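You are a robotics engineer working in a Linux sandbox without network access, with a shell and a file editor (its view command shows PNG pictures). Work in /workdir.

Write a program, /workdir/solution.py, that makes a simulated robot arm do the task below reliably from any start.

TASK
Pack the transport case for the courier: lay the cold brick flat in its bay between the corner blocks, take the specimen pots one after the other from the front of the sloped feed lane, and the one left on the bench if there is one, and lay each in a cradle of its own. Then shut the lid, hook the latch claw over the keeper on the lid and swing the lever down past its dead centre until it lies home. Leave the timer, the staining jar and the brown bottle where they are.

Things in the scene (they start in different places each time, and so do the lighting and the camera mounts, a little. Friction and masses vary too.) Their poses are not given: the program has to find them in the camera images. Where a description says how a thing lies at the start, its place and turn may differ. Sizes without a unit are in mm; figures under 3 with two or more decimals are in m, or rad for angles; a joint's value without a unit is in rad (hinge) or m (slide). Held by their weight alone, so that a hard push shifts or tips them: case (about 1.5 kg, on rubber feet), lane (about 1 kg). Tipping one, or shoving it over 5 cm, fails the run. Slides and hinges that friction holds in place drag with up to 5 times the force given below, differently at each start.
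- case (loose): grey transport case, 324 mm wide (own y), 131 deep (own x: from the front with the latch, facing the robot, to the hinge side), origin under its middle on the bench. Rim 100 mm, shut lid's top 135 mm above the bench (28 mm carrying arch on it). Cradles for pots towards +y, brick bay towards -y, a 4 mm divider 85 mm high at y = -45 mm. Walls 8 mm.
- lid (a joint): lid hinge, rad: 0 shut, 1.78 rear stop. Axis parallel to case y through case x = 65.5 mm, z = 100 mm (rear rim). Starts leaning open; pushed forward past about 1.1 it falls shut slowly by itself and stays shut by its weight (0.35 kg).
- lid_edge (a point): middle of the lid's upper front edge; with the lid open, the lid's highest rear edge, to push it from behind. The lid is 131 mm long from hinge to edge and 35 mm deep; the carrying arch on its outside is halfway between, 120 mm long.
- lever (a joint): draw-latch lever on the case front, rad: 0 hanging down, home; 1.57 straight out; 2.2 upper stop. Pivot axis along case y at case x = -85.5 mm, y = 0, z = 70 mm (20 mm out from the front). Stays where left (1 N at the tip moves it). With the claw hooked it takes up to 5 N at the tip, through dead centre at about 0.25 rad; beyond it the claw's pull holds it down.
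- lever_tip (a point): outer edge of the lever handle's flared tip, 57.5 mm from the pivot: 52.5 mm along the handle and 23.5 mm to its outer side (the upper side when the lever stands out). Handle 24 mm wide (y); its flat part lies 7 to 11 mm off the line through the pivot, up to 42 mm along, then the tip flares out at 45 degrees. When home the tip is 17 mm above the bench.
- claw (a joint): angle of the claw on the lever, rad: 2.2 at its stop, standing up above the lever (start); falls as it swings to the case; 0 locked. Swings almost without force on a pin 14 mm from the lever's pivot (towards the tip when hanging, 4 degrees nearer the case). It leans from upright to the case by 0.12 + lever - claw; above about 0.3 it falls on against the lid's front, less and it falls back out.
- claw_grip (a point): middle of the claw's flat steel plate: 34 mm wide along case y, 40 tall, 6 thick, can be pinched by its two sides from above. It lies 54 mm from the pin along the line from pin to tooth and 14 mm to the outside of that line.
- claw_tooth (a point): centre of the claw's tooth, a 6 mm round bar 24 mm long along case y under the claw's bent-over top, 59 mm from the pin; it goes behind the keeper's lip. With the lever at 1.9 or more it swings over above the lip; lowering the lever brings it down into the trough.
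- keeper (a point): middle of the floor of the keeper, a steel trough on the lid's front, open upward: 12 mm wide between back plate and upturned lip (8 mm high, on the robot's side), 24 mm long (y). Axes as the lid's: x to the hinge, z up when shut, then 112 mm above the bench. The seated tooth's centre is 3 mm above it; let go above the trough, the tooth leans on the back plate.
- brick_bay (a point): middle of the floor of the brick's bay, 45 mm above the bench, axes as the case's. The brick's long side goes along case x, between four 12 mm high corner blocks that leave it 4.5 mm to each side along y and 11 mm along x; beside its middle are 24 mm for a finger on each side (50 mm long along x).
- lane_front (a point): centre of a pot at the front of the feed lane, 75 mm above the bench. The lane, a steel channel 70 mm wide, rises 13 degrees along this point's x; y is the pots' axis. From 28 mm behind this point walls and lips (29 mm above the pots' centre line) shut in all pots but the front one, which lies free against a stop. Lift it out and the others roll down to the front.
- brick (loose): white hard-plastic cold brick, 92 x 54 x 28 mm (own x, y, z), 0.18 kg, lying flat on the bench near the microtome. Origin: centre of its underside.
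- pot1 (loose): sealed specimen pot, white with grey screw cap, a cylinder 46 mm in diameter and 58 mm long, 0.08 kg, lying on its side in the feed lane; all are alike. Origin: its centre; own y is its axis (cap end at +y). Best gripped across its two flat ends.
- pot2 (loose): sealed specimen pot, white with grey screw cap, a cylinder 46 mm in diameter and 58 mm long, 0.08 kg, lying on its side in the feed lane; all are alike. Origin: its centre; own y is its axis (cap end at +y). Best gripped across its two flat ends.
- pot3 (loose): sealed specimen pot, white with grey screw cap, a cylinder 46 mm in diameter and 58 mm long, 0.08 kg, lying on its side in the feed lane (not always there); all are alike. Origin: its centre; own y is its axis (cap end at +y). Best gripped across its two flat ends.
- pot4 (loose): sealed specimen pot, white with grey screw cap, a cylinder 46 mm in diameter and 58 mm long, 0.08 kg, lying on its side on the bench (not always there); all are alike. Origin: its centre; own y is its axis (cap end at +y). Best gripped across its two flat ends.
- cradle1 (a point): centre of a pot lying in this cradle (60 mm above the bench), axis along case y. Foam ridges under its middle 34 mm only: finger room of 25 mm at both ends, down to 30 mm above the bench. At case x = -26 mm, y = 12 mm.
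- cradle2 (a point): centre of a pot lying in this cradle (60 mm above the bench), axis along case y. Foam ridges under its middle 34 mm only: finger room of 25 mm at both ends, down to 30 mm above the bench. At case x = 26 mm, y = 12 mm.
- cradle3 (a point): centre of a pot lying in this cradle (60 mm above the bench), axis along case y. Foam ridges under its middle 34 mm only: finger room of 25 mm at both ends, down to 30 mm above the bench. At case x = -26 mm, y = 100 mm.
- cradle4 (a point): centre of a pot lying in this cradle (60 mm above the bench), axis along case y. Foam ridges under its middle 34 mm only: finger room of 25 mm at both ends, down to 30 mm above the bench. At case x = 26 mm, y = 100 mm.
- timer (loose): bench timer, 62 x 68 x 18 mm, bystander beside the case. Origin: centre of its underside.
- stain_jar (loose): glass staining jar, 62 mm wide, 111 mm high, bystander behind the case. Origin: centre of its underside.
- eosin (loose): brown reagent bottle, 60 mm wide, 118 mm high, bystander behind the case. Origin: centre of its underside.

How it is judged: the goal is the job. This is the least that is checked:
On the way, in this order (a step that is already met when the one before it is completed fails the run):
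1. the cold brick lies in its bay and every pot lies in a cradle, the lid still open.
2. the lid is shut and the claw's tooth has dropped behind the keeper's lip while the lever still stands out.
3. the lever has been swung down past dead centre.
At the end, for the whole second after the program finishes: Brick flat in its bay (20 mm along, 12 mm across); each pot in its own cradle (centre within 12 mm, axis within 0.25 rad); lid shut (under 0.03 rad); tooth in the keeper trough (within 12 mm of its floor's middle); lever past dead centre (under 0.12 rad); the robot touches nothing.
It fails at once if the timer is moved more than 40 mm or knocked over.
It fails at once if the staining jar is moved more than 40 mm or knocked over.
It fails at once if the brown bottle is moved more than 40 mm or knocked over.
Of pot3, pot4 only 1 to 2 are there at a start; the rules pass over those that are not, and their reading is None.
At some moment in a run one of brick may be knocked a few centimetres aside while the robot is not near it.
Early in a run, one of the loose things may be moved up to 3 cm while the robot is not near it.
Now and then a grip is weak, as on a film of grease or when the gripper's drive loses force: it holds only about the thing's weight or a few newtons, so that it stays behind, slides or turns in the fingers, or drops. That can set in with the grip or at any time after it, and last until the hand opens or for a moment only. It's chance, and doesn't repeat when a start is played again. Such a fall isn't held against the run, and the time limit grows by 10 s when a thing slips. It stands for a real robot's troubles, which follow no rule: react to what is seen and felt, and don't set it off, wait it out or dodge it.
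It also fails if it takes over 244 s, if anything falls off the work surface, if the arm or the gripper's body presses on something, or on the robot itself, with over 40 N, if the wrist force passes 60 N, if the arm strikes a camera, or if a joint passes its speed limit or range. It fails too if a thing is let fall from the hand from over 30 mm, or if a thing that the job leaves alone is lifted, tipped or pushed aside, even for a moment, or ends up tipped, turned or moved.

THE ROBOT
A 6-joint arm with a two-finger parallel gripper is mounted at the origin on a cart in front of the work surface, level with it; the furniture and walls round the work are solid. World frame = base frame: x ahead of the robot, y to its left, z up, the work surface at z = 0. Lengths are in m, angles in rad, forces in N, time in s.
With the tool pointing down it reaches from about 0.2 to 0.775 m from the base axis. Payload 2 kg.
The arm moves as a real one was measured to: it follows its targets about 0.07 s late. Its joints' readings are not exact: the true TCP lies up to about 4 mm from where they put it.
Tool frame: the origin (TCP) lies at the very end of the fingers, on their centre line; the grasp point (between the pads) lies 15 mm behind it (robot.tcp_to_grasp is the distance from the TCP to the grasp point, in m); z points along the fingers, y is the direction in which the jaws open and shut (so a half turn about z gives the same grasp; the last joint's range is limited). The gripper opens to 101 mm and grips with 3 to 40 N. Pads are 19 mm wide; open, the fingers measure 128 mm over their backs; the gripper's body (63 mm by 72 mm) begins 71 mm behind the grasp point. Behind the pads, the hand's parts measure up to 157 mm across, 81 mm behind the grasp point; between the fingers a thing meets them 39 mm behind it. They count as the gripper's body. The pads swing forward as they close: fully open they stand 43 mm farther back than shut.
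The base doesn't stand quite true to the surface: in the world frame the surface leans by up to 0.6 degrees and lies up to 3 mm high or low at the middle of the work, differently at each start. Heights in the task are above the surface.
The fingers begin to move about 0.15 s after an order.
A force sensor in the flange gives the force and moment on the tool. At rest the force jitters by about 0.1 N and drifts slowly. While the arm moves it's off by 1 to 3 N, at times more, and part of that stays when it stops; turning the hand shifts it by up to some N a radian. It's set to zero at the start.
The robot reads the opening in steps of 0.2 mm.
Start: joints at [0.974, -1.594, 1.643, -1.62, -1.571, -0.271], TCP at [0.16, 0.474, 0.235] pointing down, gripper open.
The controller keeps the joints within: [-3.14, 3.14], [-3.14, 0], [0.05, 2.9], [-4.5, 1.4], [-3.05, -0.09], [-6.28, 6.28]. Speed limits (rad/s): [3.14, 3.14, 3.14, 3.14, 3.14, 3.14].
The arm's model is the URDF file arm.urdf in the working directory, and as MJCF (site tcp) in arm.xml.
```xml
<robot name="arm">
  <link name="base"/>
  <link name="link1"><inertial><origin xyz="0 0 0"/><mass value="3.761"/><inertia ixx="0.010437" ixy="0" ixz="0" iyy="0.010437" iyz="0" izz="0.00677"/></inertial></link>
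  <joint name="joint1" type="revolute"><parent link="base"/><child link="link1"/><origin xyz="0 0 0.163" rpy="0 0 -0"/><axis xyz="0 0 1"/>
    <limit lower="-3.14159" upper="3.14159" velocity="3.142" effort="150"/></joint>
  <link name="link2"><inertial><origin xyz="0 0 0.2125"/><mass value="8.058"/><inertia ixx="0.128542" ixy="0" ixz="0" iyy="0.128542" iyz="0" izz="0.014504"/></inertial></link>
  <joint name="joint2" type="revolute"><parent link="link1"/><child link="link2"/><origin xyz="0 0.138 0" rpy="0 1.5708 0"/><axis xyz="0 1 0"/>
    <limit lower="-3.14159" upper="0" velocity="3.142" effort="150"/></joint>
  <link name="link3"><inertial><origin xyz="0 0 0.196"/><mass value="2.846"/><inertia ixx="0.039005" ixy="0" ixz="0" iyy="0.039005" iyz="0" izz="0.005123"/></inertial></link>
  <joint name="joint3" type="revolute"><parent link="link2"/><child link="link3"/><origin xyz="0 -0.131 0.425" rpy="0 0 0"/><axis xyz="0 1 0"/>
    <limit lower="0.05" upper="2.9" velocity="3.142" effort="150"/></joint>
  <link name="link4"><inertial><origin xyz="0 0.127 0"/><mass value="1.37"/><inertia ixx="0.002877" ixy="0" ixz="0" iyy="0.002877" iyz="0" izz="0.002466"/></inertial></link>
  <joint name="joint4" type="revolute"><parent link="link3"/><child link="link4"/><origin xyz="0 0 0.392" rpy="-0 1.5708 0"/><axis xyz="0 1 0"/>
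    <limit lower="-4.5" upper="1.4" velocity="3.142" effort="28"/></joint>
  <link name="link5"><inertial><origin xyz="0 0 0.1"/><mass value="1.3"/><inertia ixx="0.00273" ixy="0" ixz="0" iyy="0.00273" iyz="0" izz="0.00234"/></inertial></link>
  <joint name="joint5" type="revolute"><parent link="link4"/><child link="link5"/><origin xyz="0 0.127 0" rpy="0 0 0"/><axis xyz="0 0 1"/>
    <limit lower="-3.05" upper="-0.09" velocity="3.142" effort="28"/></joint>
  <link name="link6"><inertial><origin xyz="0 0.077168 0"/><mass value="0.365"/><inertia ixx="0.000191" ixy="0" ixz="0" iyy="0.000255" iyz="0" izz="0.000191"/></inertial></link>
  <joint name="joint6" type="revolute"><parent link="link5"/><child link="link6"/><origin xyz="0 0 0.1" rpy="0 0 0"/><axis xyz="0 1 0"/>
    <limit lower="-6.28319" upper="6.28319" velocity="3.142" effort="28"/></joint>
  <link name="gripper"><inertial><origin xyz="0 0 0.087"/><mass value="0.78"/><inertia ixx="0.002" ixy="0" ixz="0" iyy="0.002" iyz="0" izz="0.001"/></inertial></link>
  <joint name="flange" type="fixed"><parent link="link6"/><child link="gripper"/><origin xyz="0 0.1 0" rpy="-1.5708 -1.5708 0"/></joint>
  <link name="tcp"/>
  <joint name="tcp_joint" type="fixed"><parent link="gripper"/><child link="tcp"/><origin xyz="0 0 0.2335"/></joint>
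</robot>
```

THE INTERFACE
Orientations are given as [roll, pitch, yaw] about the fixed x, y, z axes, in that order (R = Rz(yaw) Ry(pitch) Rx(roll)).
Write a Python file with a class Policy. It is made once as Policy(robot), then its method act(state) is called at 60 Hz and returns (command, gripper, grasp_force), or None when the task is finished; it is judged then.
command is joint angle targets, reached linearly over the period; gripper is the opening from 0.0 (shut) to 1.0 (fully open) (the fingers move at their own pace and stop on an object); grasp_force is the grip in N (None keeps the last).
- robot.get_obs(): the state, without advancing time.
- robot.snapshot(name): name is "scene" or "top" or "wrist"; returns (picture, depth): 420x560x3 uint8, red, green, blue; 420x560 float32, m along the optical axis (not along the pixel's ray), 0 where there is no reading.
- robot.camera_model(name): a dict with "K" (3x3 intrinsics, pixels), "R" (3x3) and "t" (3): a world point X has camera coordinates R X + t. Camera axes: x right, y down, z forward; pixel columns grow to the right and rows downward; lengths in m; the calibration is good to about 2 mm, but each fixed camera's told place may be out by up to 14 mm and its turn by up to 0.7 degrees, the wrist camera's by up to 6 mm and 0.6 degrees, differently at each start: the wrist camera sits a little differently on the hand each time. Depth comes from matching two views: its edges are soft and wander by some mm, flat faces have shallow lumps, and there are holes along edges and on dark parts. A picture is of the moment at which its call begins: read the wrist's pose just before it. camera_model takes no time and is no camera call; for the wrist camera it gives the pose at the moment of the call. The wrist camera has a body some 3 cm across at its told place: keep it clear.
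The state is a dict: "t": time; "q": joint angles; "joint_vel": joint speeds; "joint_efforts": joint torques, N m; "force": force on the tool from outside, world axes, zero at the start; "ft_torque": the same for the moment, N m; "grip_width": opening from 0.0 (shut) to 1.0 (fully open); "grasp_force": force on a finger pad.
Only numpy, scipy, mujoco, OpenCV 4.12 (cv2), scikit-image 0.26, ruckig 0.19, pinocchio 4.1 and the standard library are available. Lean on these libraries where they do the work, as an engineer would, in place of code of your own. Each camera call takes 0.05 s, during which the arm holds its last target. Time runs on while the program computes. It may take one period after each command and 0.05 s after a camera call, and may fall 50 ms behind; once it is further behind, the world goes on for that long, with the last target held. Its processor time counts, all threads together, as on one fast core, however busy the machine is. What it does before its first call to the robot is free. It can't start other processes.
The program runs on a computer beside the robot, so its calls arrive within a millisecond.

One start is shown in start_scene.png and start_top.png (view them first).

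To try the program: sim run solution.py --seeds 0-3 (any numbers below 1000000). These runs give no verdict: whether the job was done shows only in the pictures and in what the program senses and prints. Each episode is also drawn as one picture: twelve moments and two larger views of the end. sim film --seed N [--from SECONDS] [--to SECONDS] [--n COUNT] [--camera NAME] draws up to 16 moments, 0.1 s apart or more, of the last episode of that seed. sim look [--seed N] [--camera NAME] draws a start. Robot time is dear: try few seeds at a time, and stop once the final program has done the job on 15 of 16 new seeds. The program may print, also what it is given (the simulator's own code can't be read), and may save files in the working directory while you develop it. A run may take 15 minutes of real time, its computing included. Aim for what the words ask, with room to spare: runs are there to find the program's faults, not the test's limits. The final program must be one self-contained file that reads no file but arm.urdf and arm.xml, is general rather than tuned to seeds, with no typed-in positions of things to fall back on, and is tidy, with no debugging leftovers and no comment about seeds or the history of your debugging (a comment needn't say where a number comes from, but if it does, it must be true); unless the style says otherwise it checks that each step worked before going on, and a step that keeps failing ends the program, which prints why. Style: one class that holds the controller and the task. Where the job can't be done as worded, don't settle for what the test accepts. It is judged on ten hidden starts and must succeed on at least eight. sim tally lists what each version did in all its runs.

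```bash
cd /workdir; ls -la; cat arm.xml; sim --help; nproc; free -g
```

View /workdir/start_scene.png

View /workdir/start_top.png

```text
total 776
drwxr-xr-x  3 agent agent   4096 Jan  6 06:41 .
drwxr-xr-x 23 root  root    4096 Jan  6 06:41 ..
-rw-r--r--  1 agent agent   2854 Jan  1  1970 arm.urdf
-rw-r--r--  1 agent agent   1909 Jan  1  1970 arm.xml
drwxr-xr-x  2 agent agent   4096 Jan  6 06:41 pics
-rw-r--r--  1 agent agent 410516 Jan  1  1970 start_scene.png
-rw-r--r--  1 agent agent 359439 Jan  1  1970 start_top.png
<mujoco model="arm">
  <compiler angle="radian" eulerseq="XYZ"/>
  <worldbody>
    <body name="link1" pos="0 0 0.163" euler="0 0 -0">
      <joint name="joint1" axis="0 0 1" range="-3.14159 3.14159" armature="2.91"/>
      <inertial pos="0 0 0" mass="3.761" fullinertia="0.010437 0.010437 0.00677 0 0 0"/>
      <body name="link2" pos="0 0.138 0" euler="0 1.5708 0">
        <joint name="joint2" axis="0 1 0" range="-3.14159 0" armature="2.91"/>
        <inertial pos="0 0 0.2125" mass="8.058" fullinertia="0.128542 0.128542 0.014504 0 0 0"/>
        <body name="link3" pos="0 -0.131 0.425" euler="0 0 0">
          <joint name="joint3" axis="0 1 0" range="0.05 2.9" armature="2.58"/>
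          <inertial pos="0 0 0.196" mass="2.846" fullinertia="0.039005 0.039005 0.005123 0 0 0"/>
          <body name="link4" pos="0 0 0.392" euler="-0 1.5708 0">
            <joint name="joint4" axis="0 1 0" range="-4.5 1.4" armature="0.302"/>
            <inertial pos="0 0.127 0" mass="1.37" fullinertia="0.002877 0.002877 0.002466 0 0 0"/>
            <body name="link5" pos="0 0.127 0" euler="0 0 0">
              <joint name="joint5" axis="0 0 1" range="-3.05 -0.09" armature="0.297"/>
              <inertial pos="0 0 0.1" mass="1.3" fullinertia="0.00273 0.00273 0.00234 0 0 0"/>
              <body name="link6" pos="0 0 0.1" euler="0 0 0">
                <joint name="joint6" axis="0 1 0" range="-6.28319 6.28319" armature="0.292"/>
                <inertial pos="0 0.077168 0" mass="0.365" fullinertia="0.000191 0.000255 0.000191 0 0 0"/>
                <body name="gripper" pos="0 0.1 0" euler="-1.5708 -1.5708 0">
                  <inertial pos="0 0 0.087" mass="0.78" diaginertia="0.002 0.002 0.001"/>
                  <site name="tcp" pos="0 0 0.2335"/>
                </body>
              </body>
            </body>
          </body>
        </body>
      </body>
    </body>
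  </worldbody>
</mujoco>usage: sim [-h] {run,look,film,tally} ...

positional arguments:
  {run,look,film,tally}

options:
  -h, --help            show this help message and exit
4
               total        used        free      shared  buff/cache   available
Mem:               7           0           6           0           0           7
Swap:              0           0           0
```

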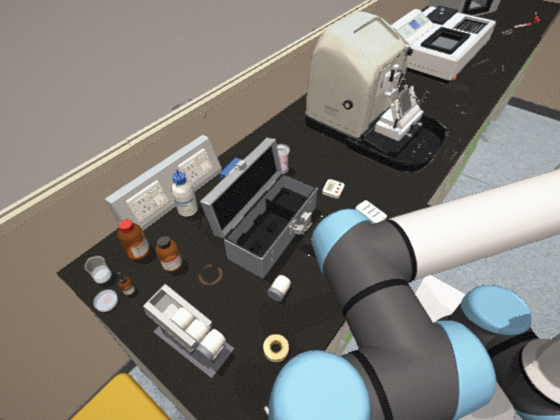

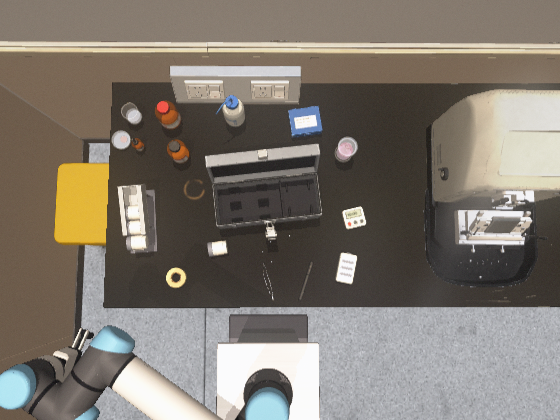

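```bash
cd /workdir; for c in run look film tally; do sim $c --help; done; ls pics; python3 -V; python3 -c "import matplotlib; print(matplotlib.__version__)"; pip list 2>/dev/null
```

```bash
cd /workdir; for s in 0 1 2 3 4 5; do sim look --seed $s --camera top; done; sim look --seed 0 --camera wrist; ls pics
```

```text
usage: sim run [-h] [--seeds SEEDS] [--film] program

positional arguments:
  program

options:
  -h, --help     show this help message and exit
  --seeds SEEDS
  --film
usage: sim look [-h] [--seed SEED] [--camera CAMERA]

options:
  -h, --help       show this help message and exit
  --seed SEED
  --camera CAMERA
usage: sim film [-h] [--seed SEED] [--from START] [--to STOP] [--n N]
                [--camera CAMERA]

options:
  -h, --help       show this help message and exit
  --seed SEED
  --from START
  --to STOP
  --n N
  --camera CAMERA
usage: sim tally [-h] [program]

positional arguments:
  program

options:
  -h, --help  show this help message and exit
Python 3.13.15
Traceback (most recent call last):
  File "<string>", line 1, in <module>
    import matplotlib; print(matplotlib.__version__)
    ^^^^^^^^^^^^^^^^^
ModuleNotFoundError: No module named 'matplotlib'
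```

```text
picture: /workdir/pics/look_1.png
picture: /workdir/pics/look_2.png
picture: /workdir/pics/look_3.png
picture: /workdir/pics/look_4.png
picture: /workdir/pics/look_5.png
picture: /workdir/pics/look_6.png
picture: /workdir/pics/look_7.png
look_1.png
look_2.png
look_3.png
look_4.png
look_5.png
look_6.png
look_7.png
```

```bash
cd /workdir; python3 -c "
import cv2,numpy as np
ims=[cv2.imread(f'pics/look_{i}.png') for i in range(1,8)]
print([i.shape for i in ims])
ims=[cv2.resize(i[40:340,60:480],None,fx=2,fy=2,interpolation=cv2.INTER_CUBIC) for i in ims[:6]]
cv2.imwrite('m.png',np.vstack([np.hstack(ims[0:2]),np.hstack(ims[2:4]),np.hstack(ims[4:6])]))
"
```

View /workdir/m.png

View /workdir/pics/look_7.png

```text
[(420, 560, 3), (420, 560, 3), (420, 560, 3), (420, 560, 3), (420, 560, 3), (420, 560, 3), (420, 560, 3)]
```

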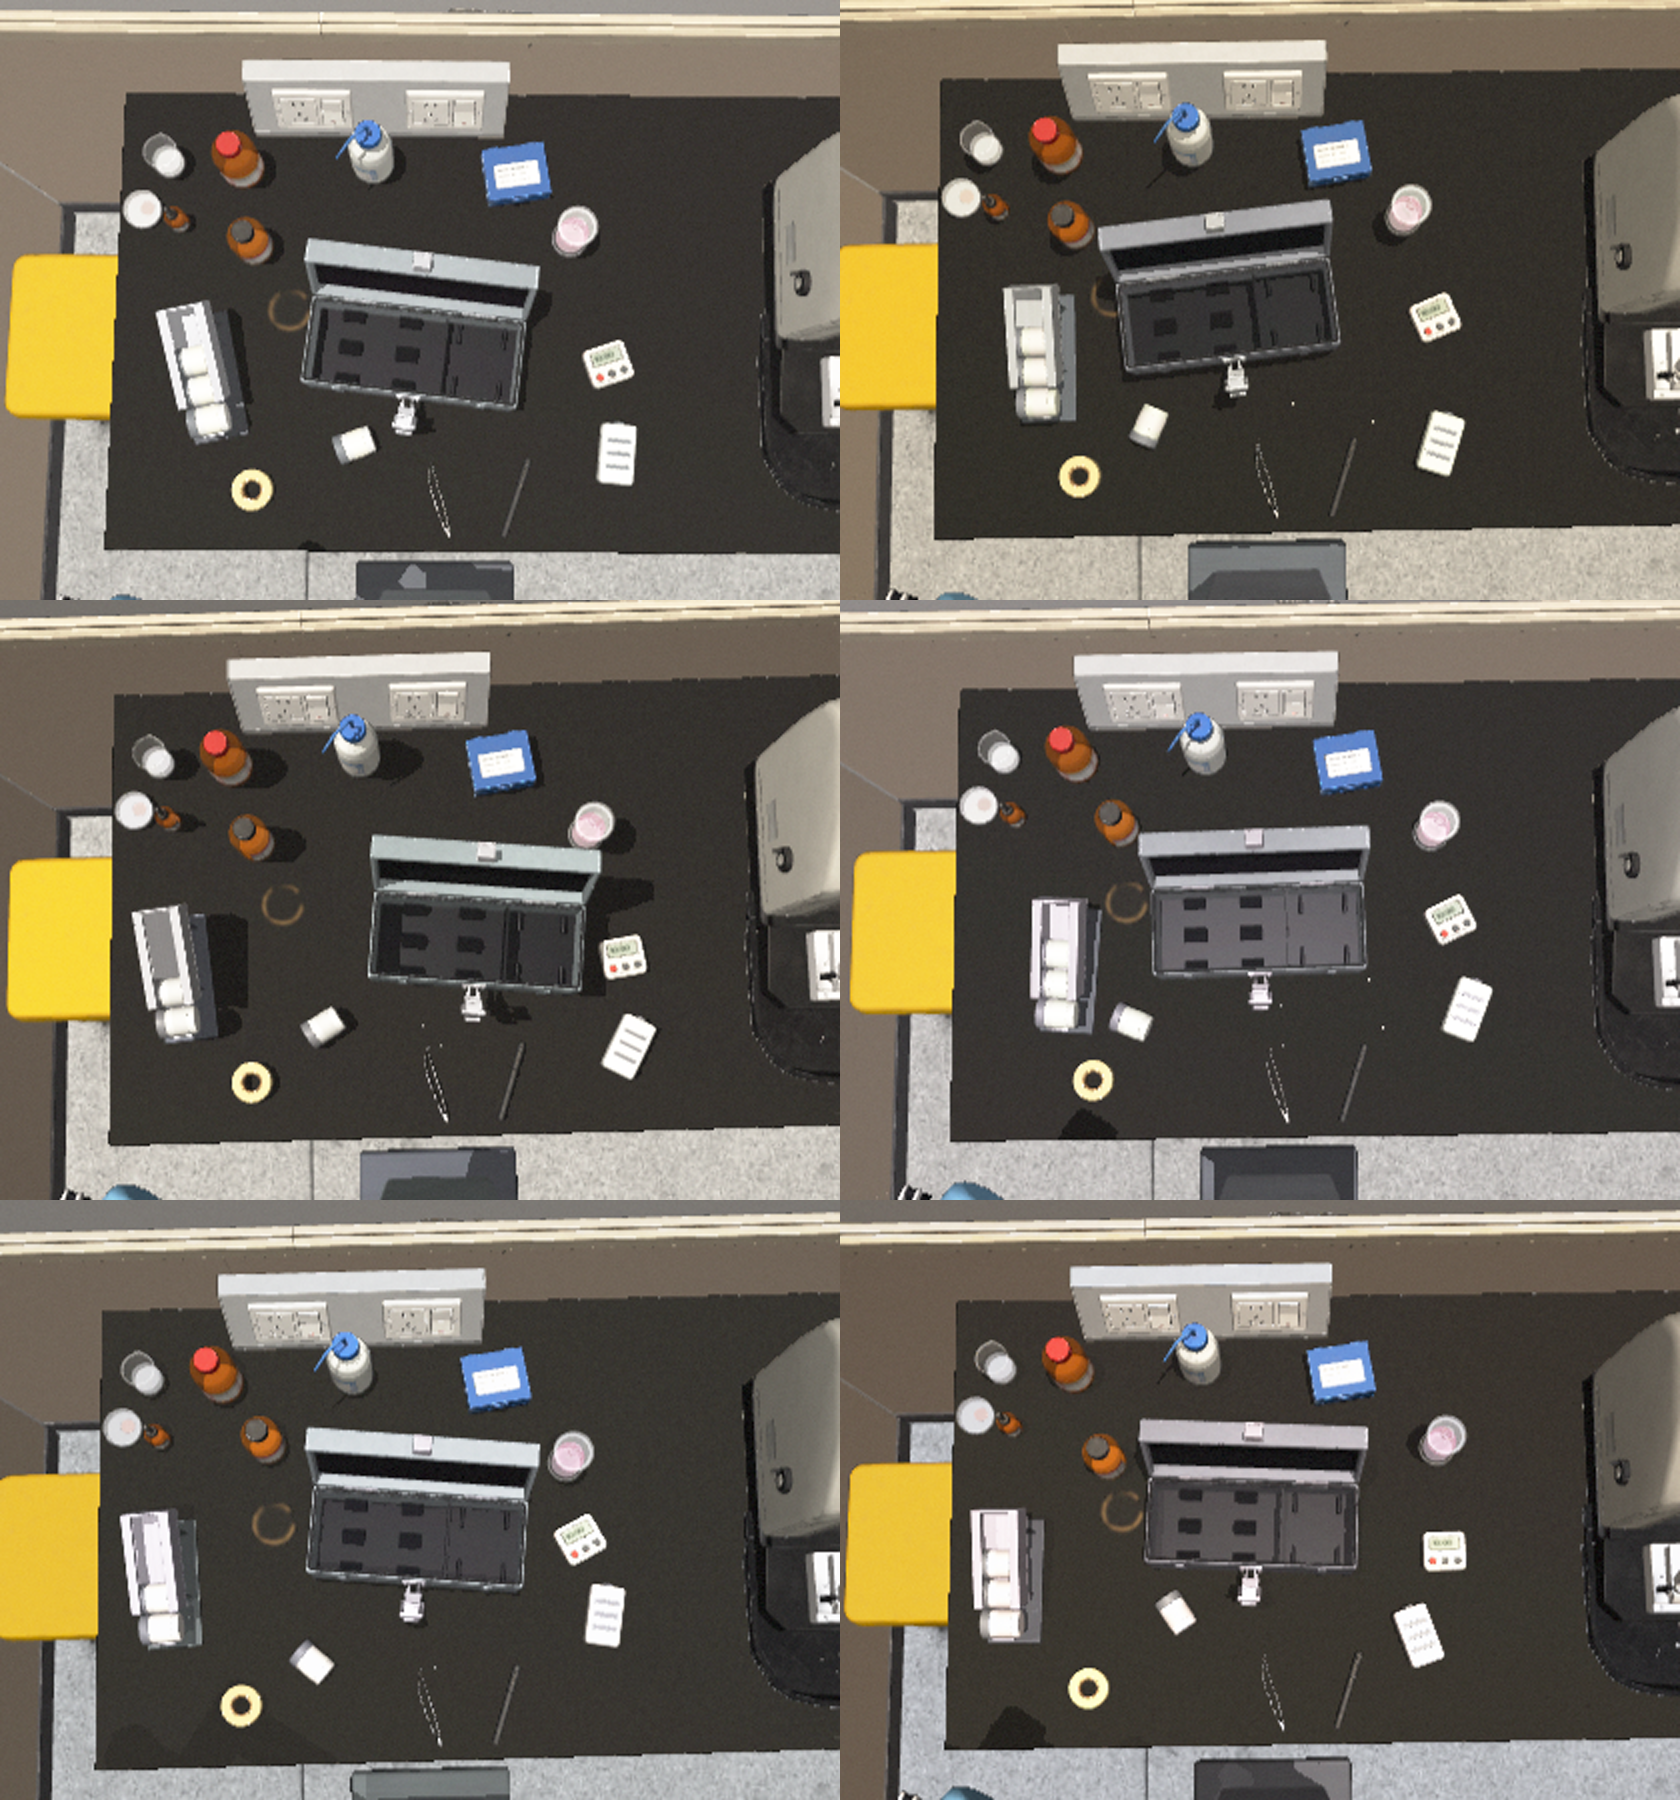

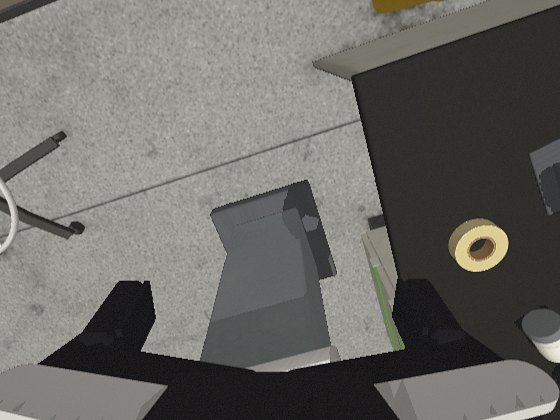

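```bash
cd /workdir; mkdir -p data dev; cat > dev/probe0.py <<'E'
import numpy as np, mujoco, pickle, time, os
np.set_printoptions(precision=4,suppress=True)
class Policy:
    def __init__(s,robot):
        s.r=robot
        print([a for a in dir(robot) if not a.startswith('_')], robot.tcp_to_grasp)
    def act(s,st):
        print(st)
        m=mujoco.MjModel.from_xml_path('arm.xml');d=mujoco.MjData(m)
        d.qpos[:]=st['q'];mujoco.mj_kinematics(m,d)
        p=d.site_xpos[0];R=d.site_xmat[0].reshape(3,3)
        print(p,R)
        out={}
        for n in ['top','scene','wrist']:
            c=s.r.camera_model(n);im,de=s.r.snapshot(n)
            out[n]=(c,im,de)
            Rc=np.array(c['R']);t=np.array(c['t'])
            print(n,c,'pos',-Rc.T@t)
        print('cam in tool',R.T@(-Rc.T@t-p),R.T@Rc.T)
        pickle.dump(out,open('data/p0.pkl','wb'))
        return None
E
sim run dev/probe0.py --seeds 0
```

```text
seed 0: ran (1.45 s)
  peaks (forces smoothed over 0.04 s; joint_speed as a share of its limit): {'wrist_N': 0.02, 'joint_speed': 0.0}
  printed:
    ['IKError', 'camera_model', 'get_obs', 'snapshot', 'tcp_to_grasp'] 0.015
    {'t': 0.0, 'q': array([ 0.9737, -1.5939,  1.6434, -1.6203, -1.5708, -0.2714]), 'joint_vel': array([ 0.0007, -0.0003, -0.0014, -0.0006, -0.001 , -0.    ]), 'joint_efforts': array([  0.0003, -21.8635, -22.496 ,  -2.3936,  -0.0086,   0.0019]), 'force': array([0., 0., 0.]), 'ft_torque': array([-0.    , -0.0006,  0.0004]), 'grasp_force': 0.0, 'grip_width': 0.999404761904762}
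    [0.16   0.4737 0.235 ] [[ 0.32    0.9474 -0.    ]
     [ 0.9474 -0.32   -0.    ]
     [-0.0001 -0.     -1.    ]]
    top {'K': array([[486.6236,   0.    , 274.5223],
           [  0.    , 486.6236, 206.7688],
           [  0.    ,   0.    ,   1.    ]]), 'R': array([[-0.003 , -1.    , -0.0043],
           [-0.9928,  0.0035, -0.1198],
           [ 0.1198,  0.004 , -0.9928]]), 't': array([0.0178, 0.6038, 1.4875])} pos [0.4212 0.0098 1.5492]
    scene {'K': array([[360.2973,   0.    , 271.9159],
           [  0.    , 360.2973, 202.3251],
           [  0.    ,   0.    ,   1.    ]]), 'R': array([[-0.8125, -0.5825, -0.021 ],
           [-0.4194,  0.6092, -0.673 ],
           [ 0.4048, -0.538 , -0.7393]]), 't': array([0.4384, 0.3449, 0.8776])} pos [0.1456 0.5175 0.8902]
    wrist {'K': array([[368.7137,   0.    , 281.4485],
           [  0.    , 368.7137, 215.0121],
           [  0.    ,   0.    ,   1.    ]]), 'R': array([[ 0.9476, -0.3193,  0.0008],
           [-0.2935, -0.8699,  0.3964],
           [-0.1259, -0.3758, -0.9181]]), 't': array([-0.0062,  0.3802,  0.6084])} pos [0.1941 0.5574 0.4079]
    cam in tool [ 0.0902  0.0055 -0.1729] [[ 0.0007 -0.9181 -0.3963]
     [ 1.      0.0004  0.001 ]
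     [-0.0008 -0.3963  0.9181]]
1 run
```

```bash
cd /workdir; cat > dev/u.py <<'E'
import numpy as np, cv2, pickle
np.set_printoptions(precision=4,suppress=True,linewidth=160)
def cloud(c,de):
    K,R,t=c['K'],c['R'],c['t']
    v,u=np.mgrid[:de.shape[0],:de.shape[1]]
    P=np.stack([(u-K[0,2])/K[0,0]*de,(v-K[1,2])/K[1,1]*de,de],-1)
    return (P-t)@R
def col(z,lo,hi,valid=None):
    im=cv2.applyColorMap((np.clip((z-lo)/(hi-lo),0,1)*255).astype(np.uint8),cv2.COLORMAP_TURBO)
    if valid is not None: im[~valid]=0
    return im
E
python3 -c "
import sys;sys.path.insert(0,'dev')
from u import *
o=pickle.load(open('data/p0.pkl','rb'))
rows=[]
for n in o:
    c,im,de=o[n];P=cloud(c,de)
    rows.append(np.hstack([im[...,::-1],col(P[...,2],-0.03,0.25,de>0)]))
c,im,de=o['top'];P=cloud(c,de)
for (u,v) in [(265,200),(348,268),(218,248),(136,243),(110,305),(110,85),(430,230),(380,290),(380,120)]: print(u,v,P[v,u])
print(P[280:300,360:420,2].std())
cv2.imwrite('m.png',cv2.resize(np.vstack(rows),None,fx=1.5,fy=1.5))
"
```

View /workdir/m.png

```text
265 200 [0.6216 0.045  0.0638]
348 268 [ 0.4127 -0.215   0.0026]
218 248 [0.4768 0.1953 0.0049]
136 243 [0.4931 0.4535 0.0125]
110 305 [0.4212 0.0098 1.5492]
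110 85 [1.0133 0.5568 0.0078]
430 230 [ 0.532  -0.4789 -0.0002]
380 290 [ 0.3441 -0.3133  0.0046]
380 120 [ 0.894  -0.3308 -0.0028]
0.0632278593321428
```

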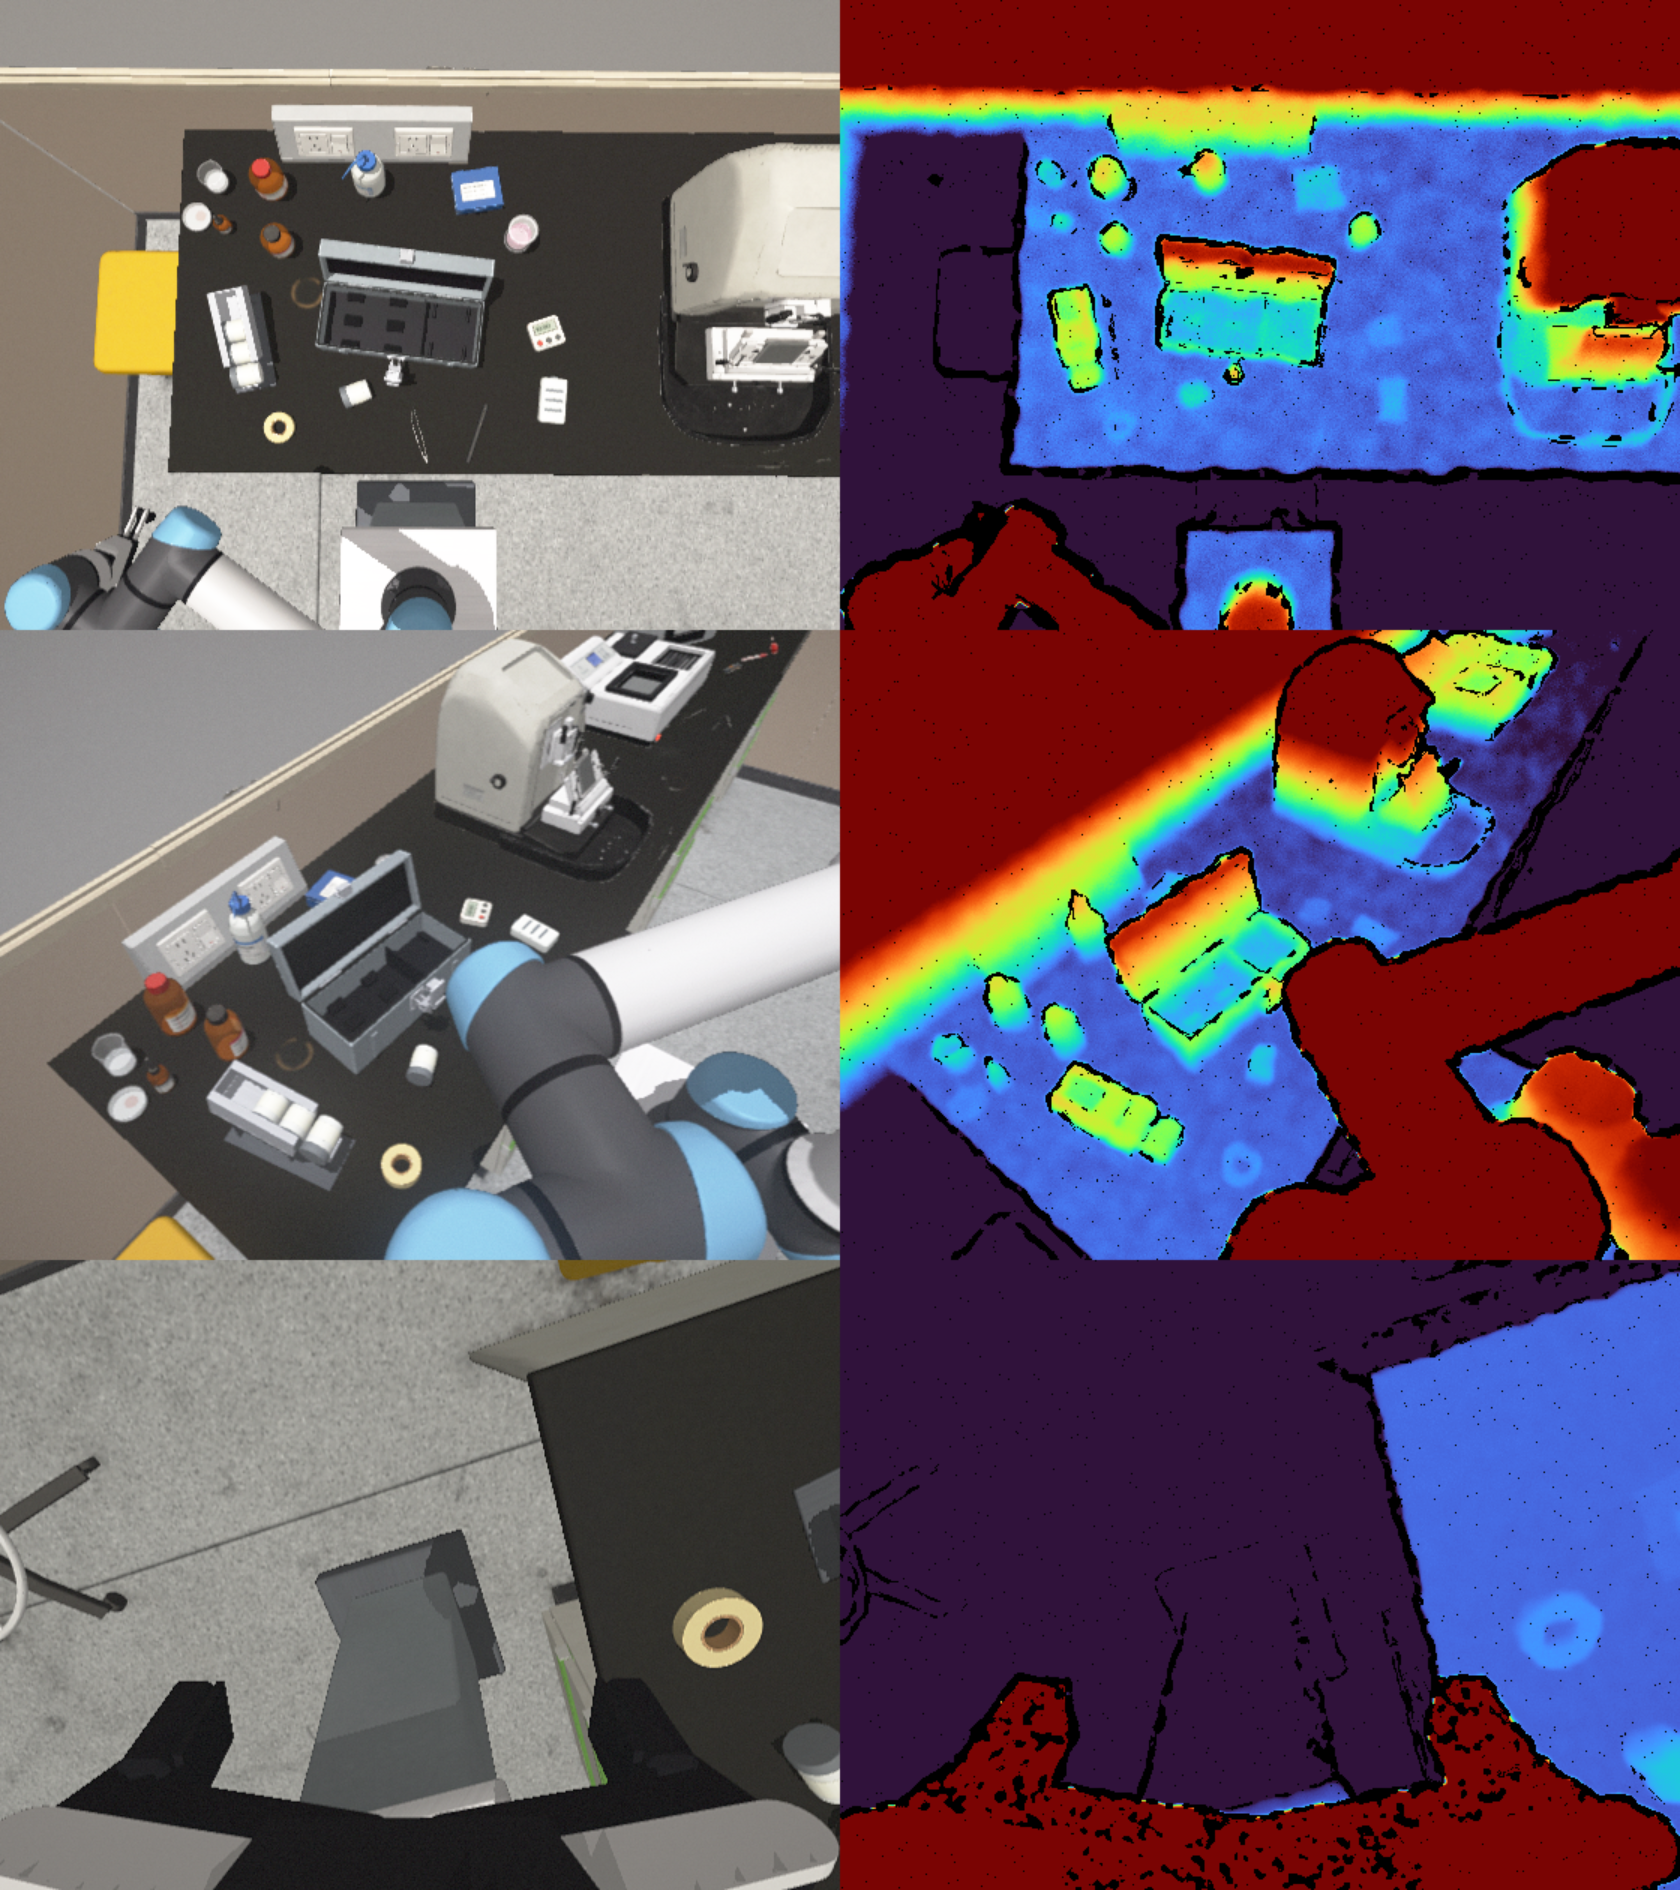

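```bash
cd /workdir; cat > dev/probe1.py <<'E'
import numpy as np, mujoco, pickle
from scipy.spatial.transform import Rotation as Rot
np.set_printoptions(precision=4,suppress=True,linewidth=160)
DOWN=np.diag([-1.,1,-1])
class Policy:
    def __init__(s,robot):
        s.r=robot
        s.m=mujoco.MjModel.from_xml_path('arm.xml');s.d=mujoco.MjData(s.m)
        s.g=None;s.shots=[]
    def fk(s,q):
        s.d.qpos[:]=q;mujoco.mj_kinematics(s.m,s.d)
        return s.d.site_xpos[0].copy(),s.d.site_xmat[0].reshape(3,3).copy()
    def ik(s,pose,q):
        R=Rot.from_euler('ZY',[pose[3],-pose[4]]).as_matrix()@DOWN
        J=np.zeros((6,6))
        for i in range(20):
            p,Rc=s.fk(q)
            e=np.r_[pose[:3]-p,Rot.from_matrix(R@Rc.T).as_rotvec()]
            if np.abs(e).max()<1e-6:break
            mujoco.mj_comPos(s.m,s.d);mujoco.mj_jacSite(s.m,s.d,J[:3],J[3:],0)
            q=q+np.linalg.solve(J,e)
        return q
    def move(s,*goal,v=0.3):
        goal=np.array(goal,float);a=s.pose.copy()
        T=max(0.3,1.9*np.linalg.norm(goal[:3]-a[:3])/v,1.9*np.abs(goal[3:]-a[3:]).max()/1.8)
        n=int(T*60)
        for i in range(1,n+1):
            x=i/n;s.pose=a+(goal-a)*x**3*(10-15*x+6*x*x);s.q=s.ik(s.pose,s.q);yield
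    def wait(s,T):
        for i in range(int(T*60)):yield
    def shot(s,tag,cam='wrist'):
        st=s.r.get_obs();c=s.r.camera_model(cam);im,de=s.r.snapshot(cam)
        p,R=s.fk(st['q'])
        s.shots.append(dict(tag=tag,c=c,im=im,de=de,p=p,R=R,st=st))
        print(tag,round(st['t'],2),p-s.pose[:3],R.T@(-c['R'].T@c['t']-p),st['grip_width'],st['force'])
    def task(s):
        s.shot('top','top')
        for w in [1,.8,.68,.58,.34,0]:
            s.w=w;yield from s.wait(1.0);s.shot(f'w{w}')
        s.w=1
        for tag,pose in [('lane',(.42,.40,.25,0,0)),('lane2',(.45,.42,.14,0,0)),('pot',(.42,.19,.2,0,0)),('caseA',(.5,.03,.3,0,0)),
            ('caseC',(.56,.03,.3,-1.57,0)),('caseB',(.58,.03,.3,-3.14,0)),('caseA2',(.54,.03,.2,0,0)),('latch',(.42,.02,.17,0,0)),('latchside',(.44,.08,.17,-1.57,0.5)),('latchfront',(.38,.02,.12,0,0.6)),('up',(.4,0,.2,0,0)),('brick',(.39,-.21,.15,0,0))]:
            yield from s.move(*pose);yield from s.wait(.4);s.shot(tag)
        pickle.dump(s.shots,open('data/p1.pkl','wb'))
    def act(s,st):
        s.st=st
        if s.g is None:
            s.q=st['q'].copy();p,R=s.fk(s.q);s.w=1
            s.pose=np.r_[p,np.arctan2(-R[1,0],-R[0,0]),0];s.g=s.task()
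        try: next(s.g)
        except StopIteration: return None
        return s.q,s.w,20
E
sim run dev/probe1.py --seeds 0
cat > dev/show.py <<'E'
import sys;sys.path.insert(0,'dev')
from u import *
S=pickle.load(open(sys.argv[1],'rb'))
idx=[int(a) for a in sys.argv[2:]]
rows=[]
for i in idx:
    s=S[i];P=cloud(s['c'],s['de'])
    im=s['im'][...,::-1].copy();cv2.putText(im,f"{i} {s['tag']}",(5,20),0,.6,(0,255,0),2)
    rows.append(np.hstack([im,col(P[...,2],-0.01,0.16,s['de']>0)]))
cv2.imwrite('m.png',cv2.resize(np.vstack(rows),None,fx=1.4,fy=1.4))
E
python3 dev/show.py data/p1.pkl 7 8 9
```

View /workdir/m.png

```text
seed 0: ran (31.3 s, 0.05 s of it while the program computed)
  peaks (forces smoothed over 0.04 s; joint_speed as a share of its limit): {'wrist_N': 2.64, 'joint_speed': 0.85}
  printed:
    top 0.0 [0. 0. 0.] [-0.3559  0.3959 -1.3142] 0.999404761904762 [0. 0. 0.]
    w1 1.05 [0. 0. 0.] [ 0.0902  0.0055 -0.1728] 0.999404761904762 [-0.1767 -0.3338 -0.0976]
    w0.8 2.1 [ 0. -0. -0.] [ 0.0902  0.0055 -0.1729] 0.7995238095238095 [ 0.0791 -0.074   0.0431]
    w0.68 3.15 [-0. -0. -0.] [ 0.0902  0.0055 -0.1729] 0.6800297619047618 [ 0.3511 -0.1511 -0.5122]
    w0.58 4.2 [-0. -0. -0.] [ 0.0902  0.0055 -0.1729] 0.5800892857142858 [-0.1262  0.0474 -0.0494]
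    w0.34 5.25 [ 0. -0. -0.] [ 0.0902  0.0055 -0.1729] 0.3389285714285714 [-0.3462 -0.3412 -0.1501]
    w0 6.3 [-0.  0.  0.] [ 0.0902  0.0055 -0.1729] -0.0 [-0.1724 -0.0005 -0.1601]
    lane 8.75 [-0.  0. -0.] [ 0.0902  0.0055 -0.1729] 0.999404761904762 [-8.15   -6.7644 -0.0949]
    lane2 9.92 [-0. -0. -0.] [ 0.0902  0.0055 -0.1729] 0.999404761904762 [-7.8831 -7.4952  0.2603]
    pot 11.88 [-0. -0.  0.] [ 0.0902  0.0055 -0.1729] 0.999404761904762 [-7.3335 -6.0625 -0.6077]
    caseA 13.62 [ 0. -0.  0.] [ 0.0902  0.0055 -0.1729] 0.999404761904762 [-8.3202 -6.7122 -0.5359]
    caseC 15.72 [-0.  0. -0.] [ 0.0902  0.0055 -0.1729] 0.999404761904762 [-2.57   -0.1365 -0.7091]
    caseB 17.82 [ 0. -0. -0.] [ 0.0902  0.0055 -0.1729] 0.999404761904762 [ 3.5457 -6.2443 -0.8083]
    caseA2 21.57 [-0. -0.  0.] [ 0.0902  0.0055 -0.1729] 0.999404761904762 [-7.2568 -6.2426  0.4894]
    latch 22.8 [-0.  0. -0.] [ 0.0902  0.0055 -0.1729] 0.999404761904762 [-6.7995 -6.4049 -0.4456]
    latchside 24.9 [0. 0. 0.] [ 0.0902  0.0055 -0.1729] 0.999404761904762 [-3.2745 -0.2729 -2.9969]
    latchfront 27.0 [-0.  0. -0.] [ 0.0902  0.0055 -0.1729] 0.999404761904762 [-6.2567 -6.8462 -3.7367]
    up 28.08 [ 0. -0.  0.] [ 0.0902  0.0055 -0.1729] 0.999404761904762 [-7.9113 -6.5976 -0.5674]
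    brick 29.9 [-0.  0. -0.] [ 0.0902  0.0055 -0.1729] 0.999404761904762 [-7.8777 -5.8226 -0.5087]
seed 0 drawn, picture: /workdir/pics/film_2_0.png
1 run
```

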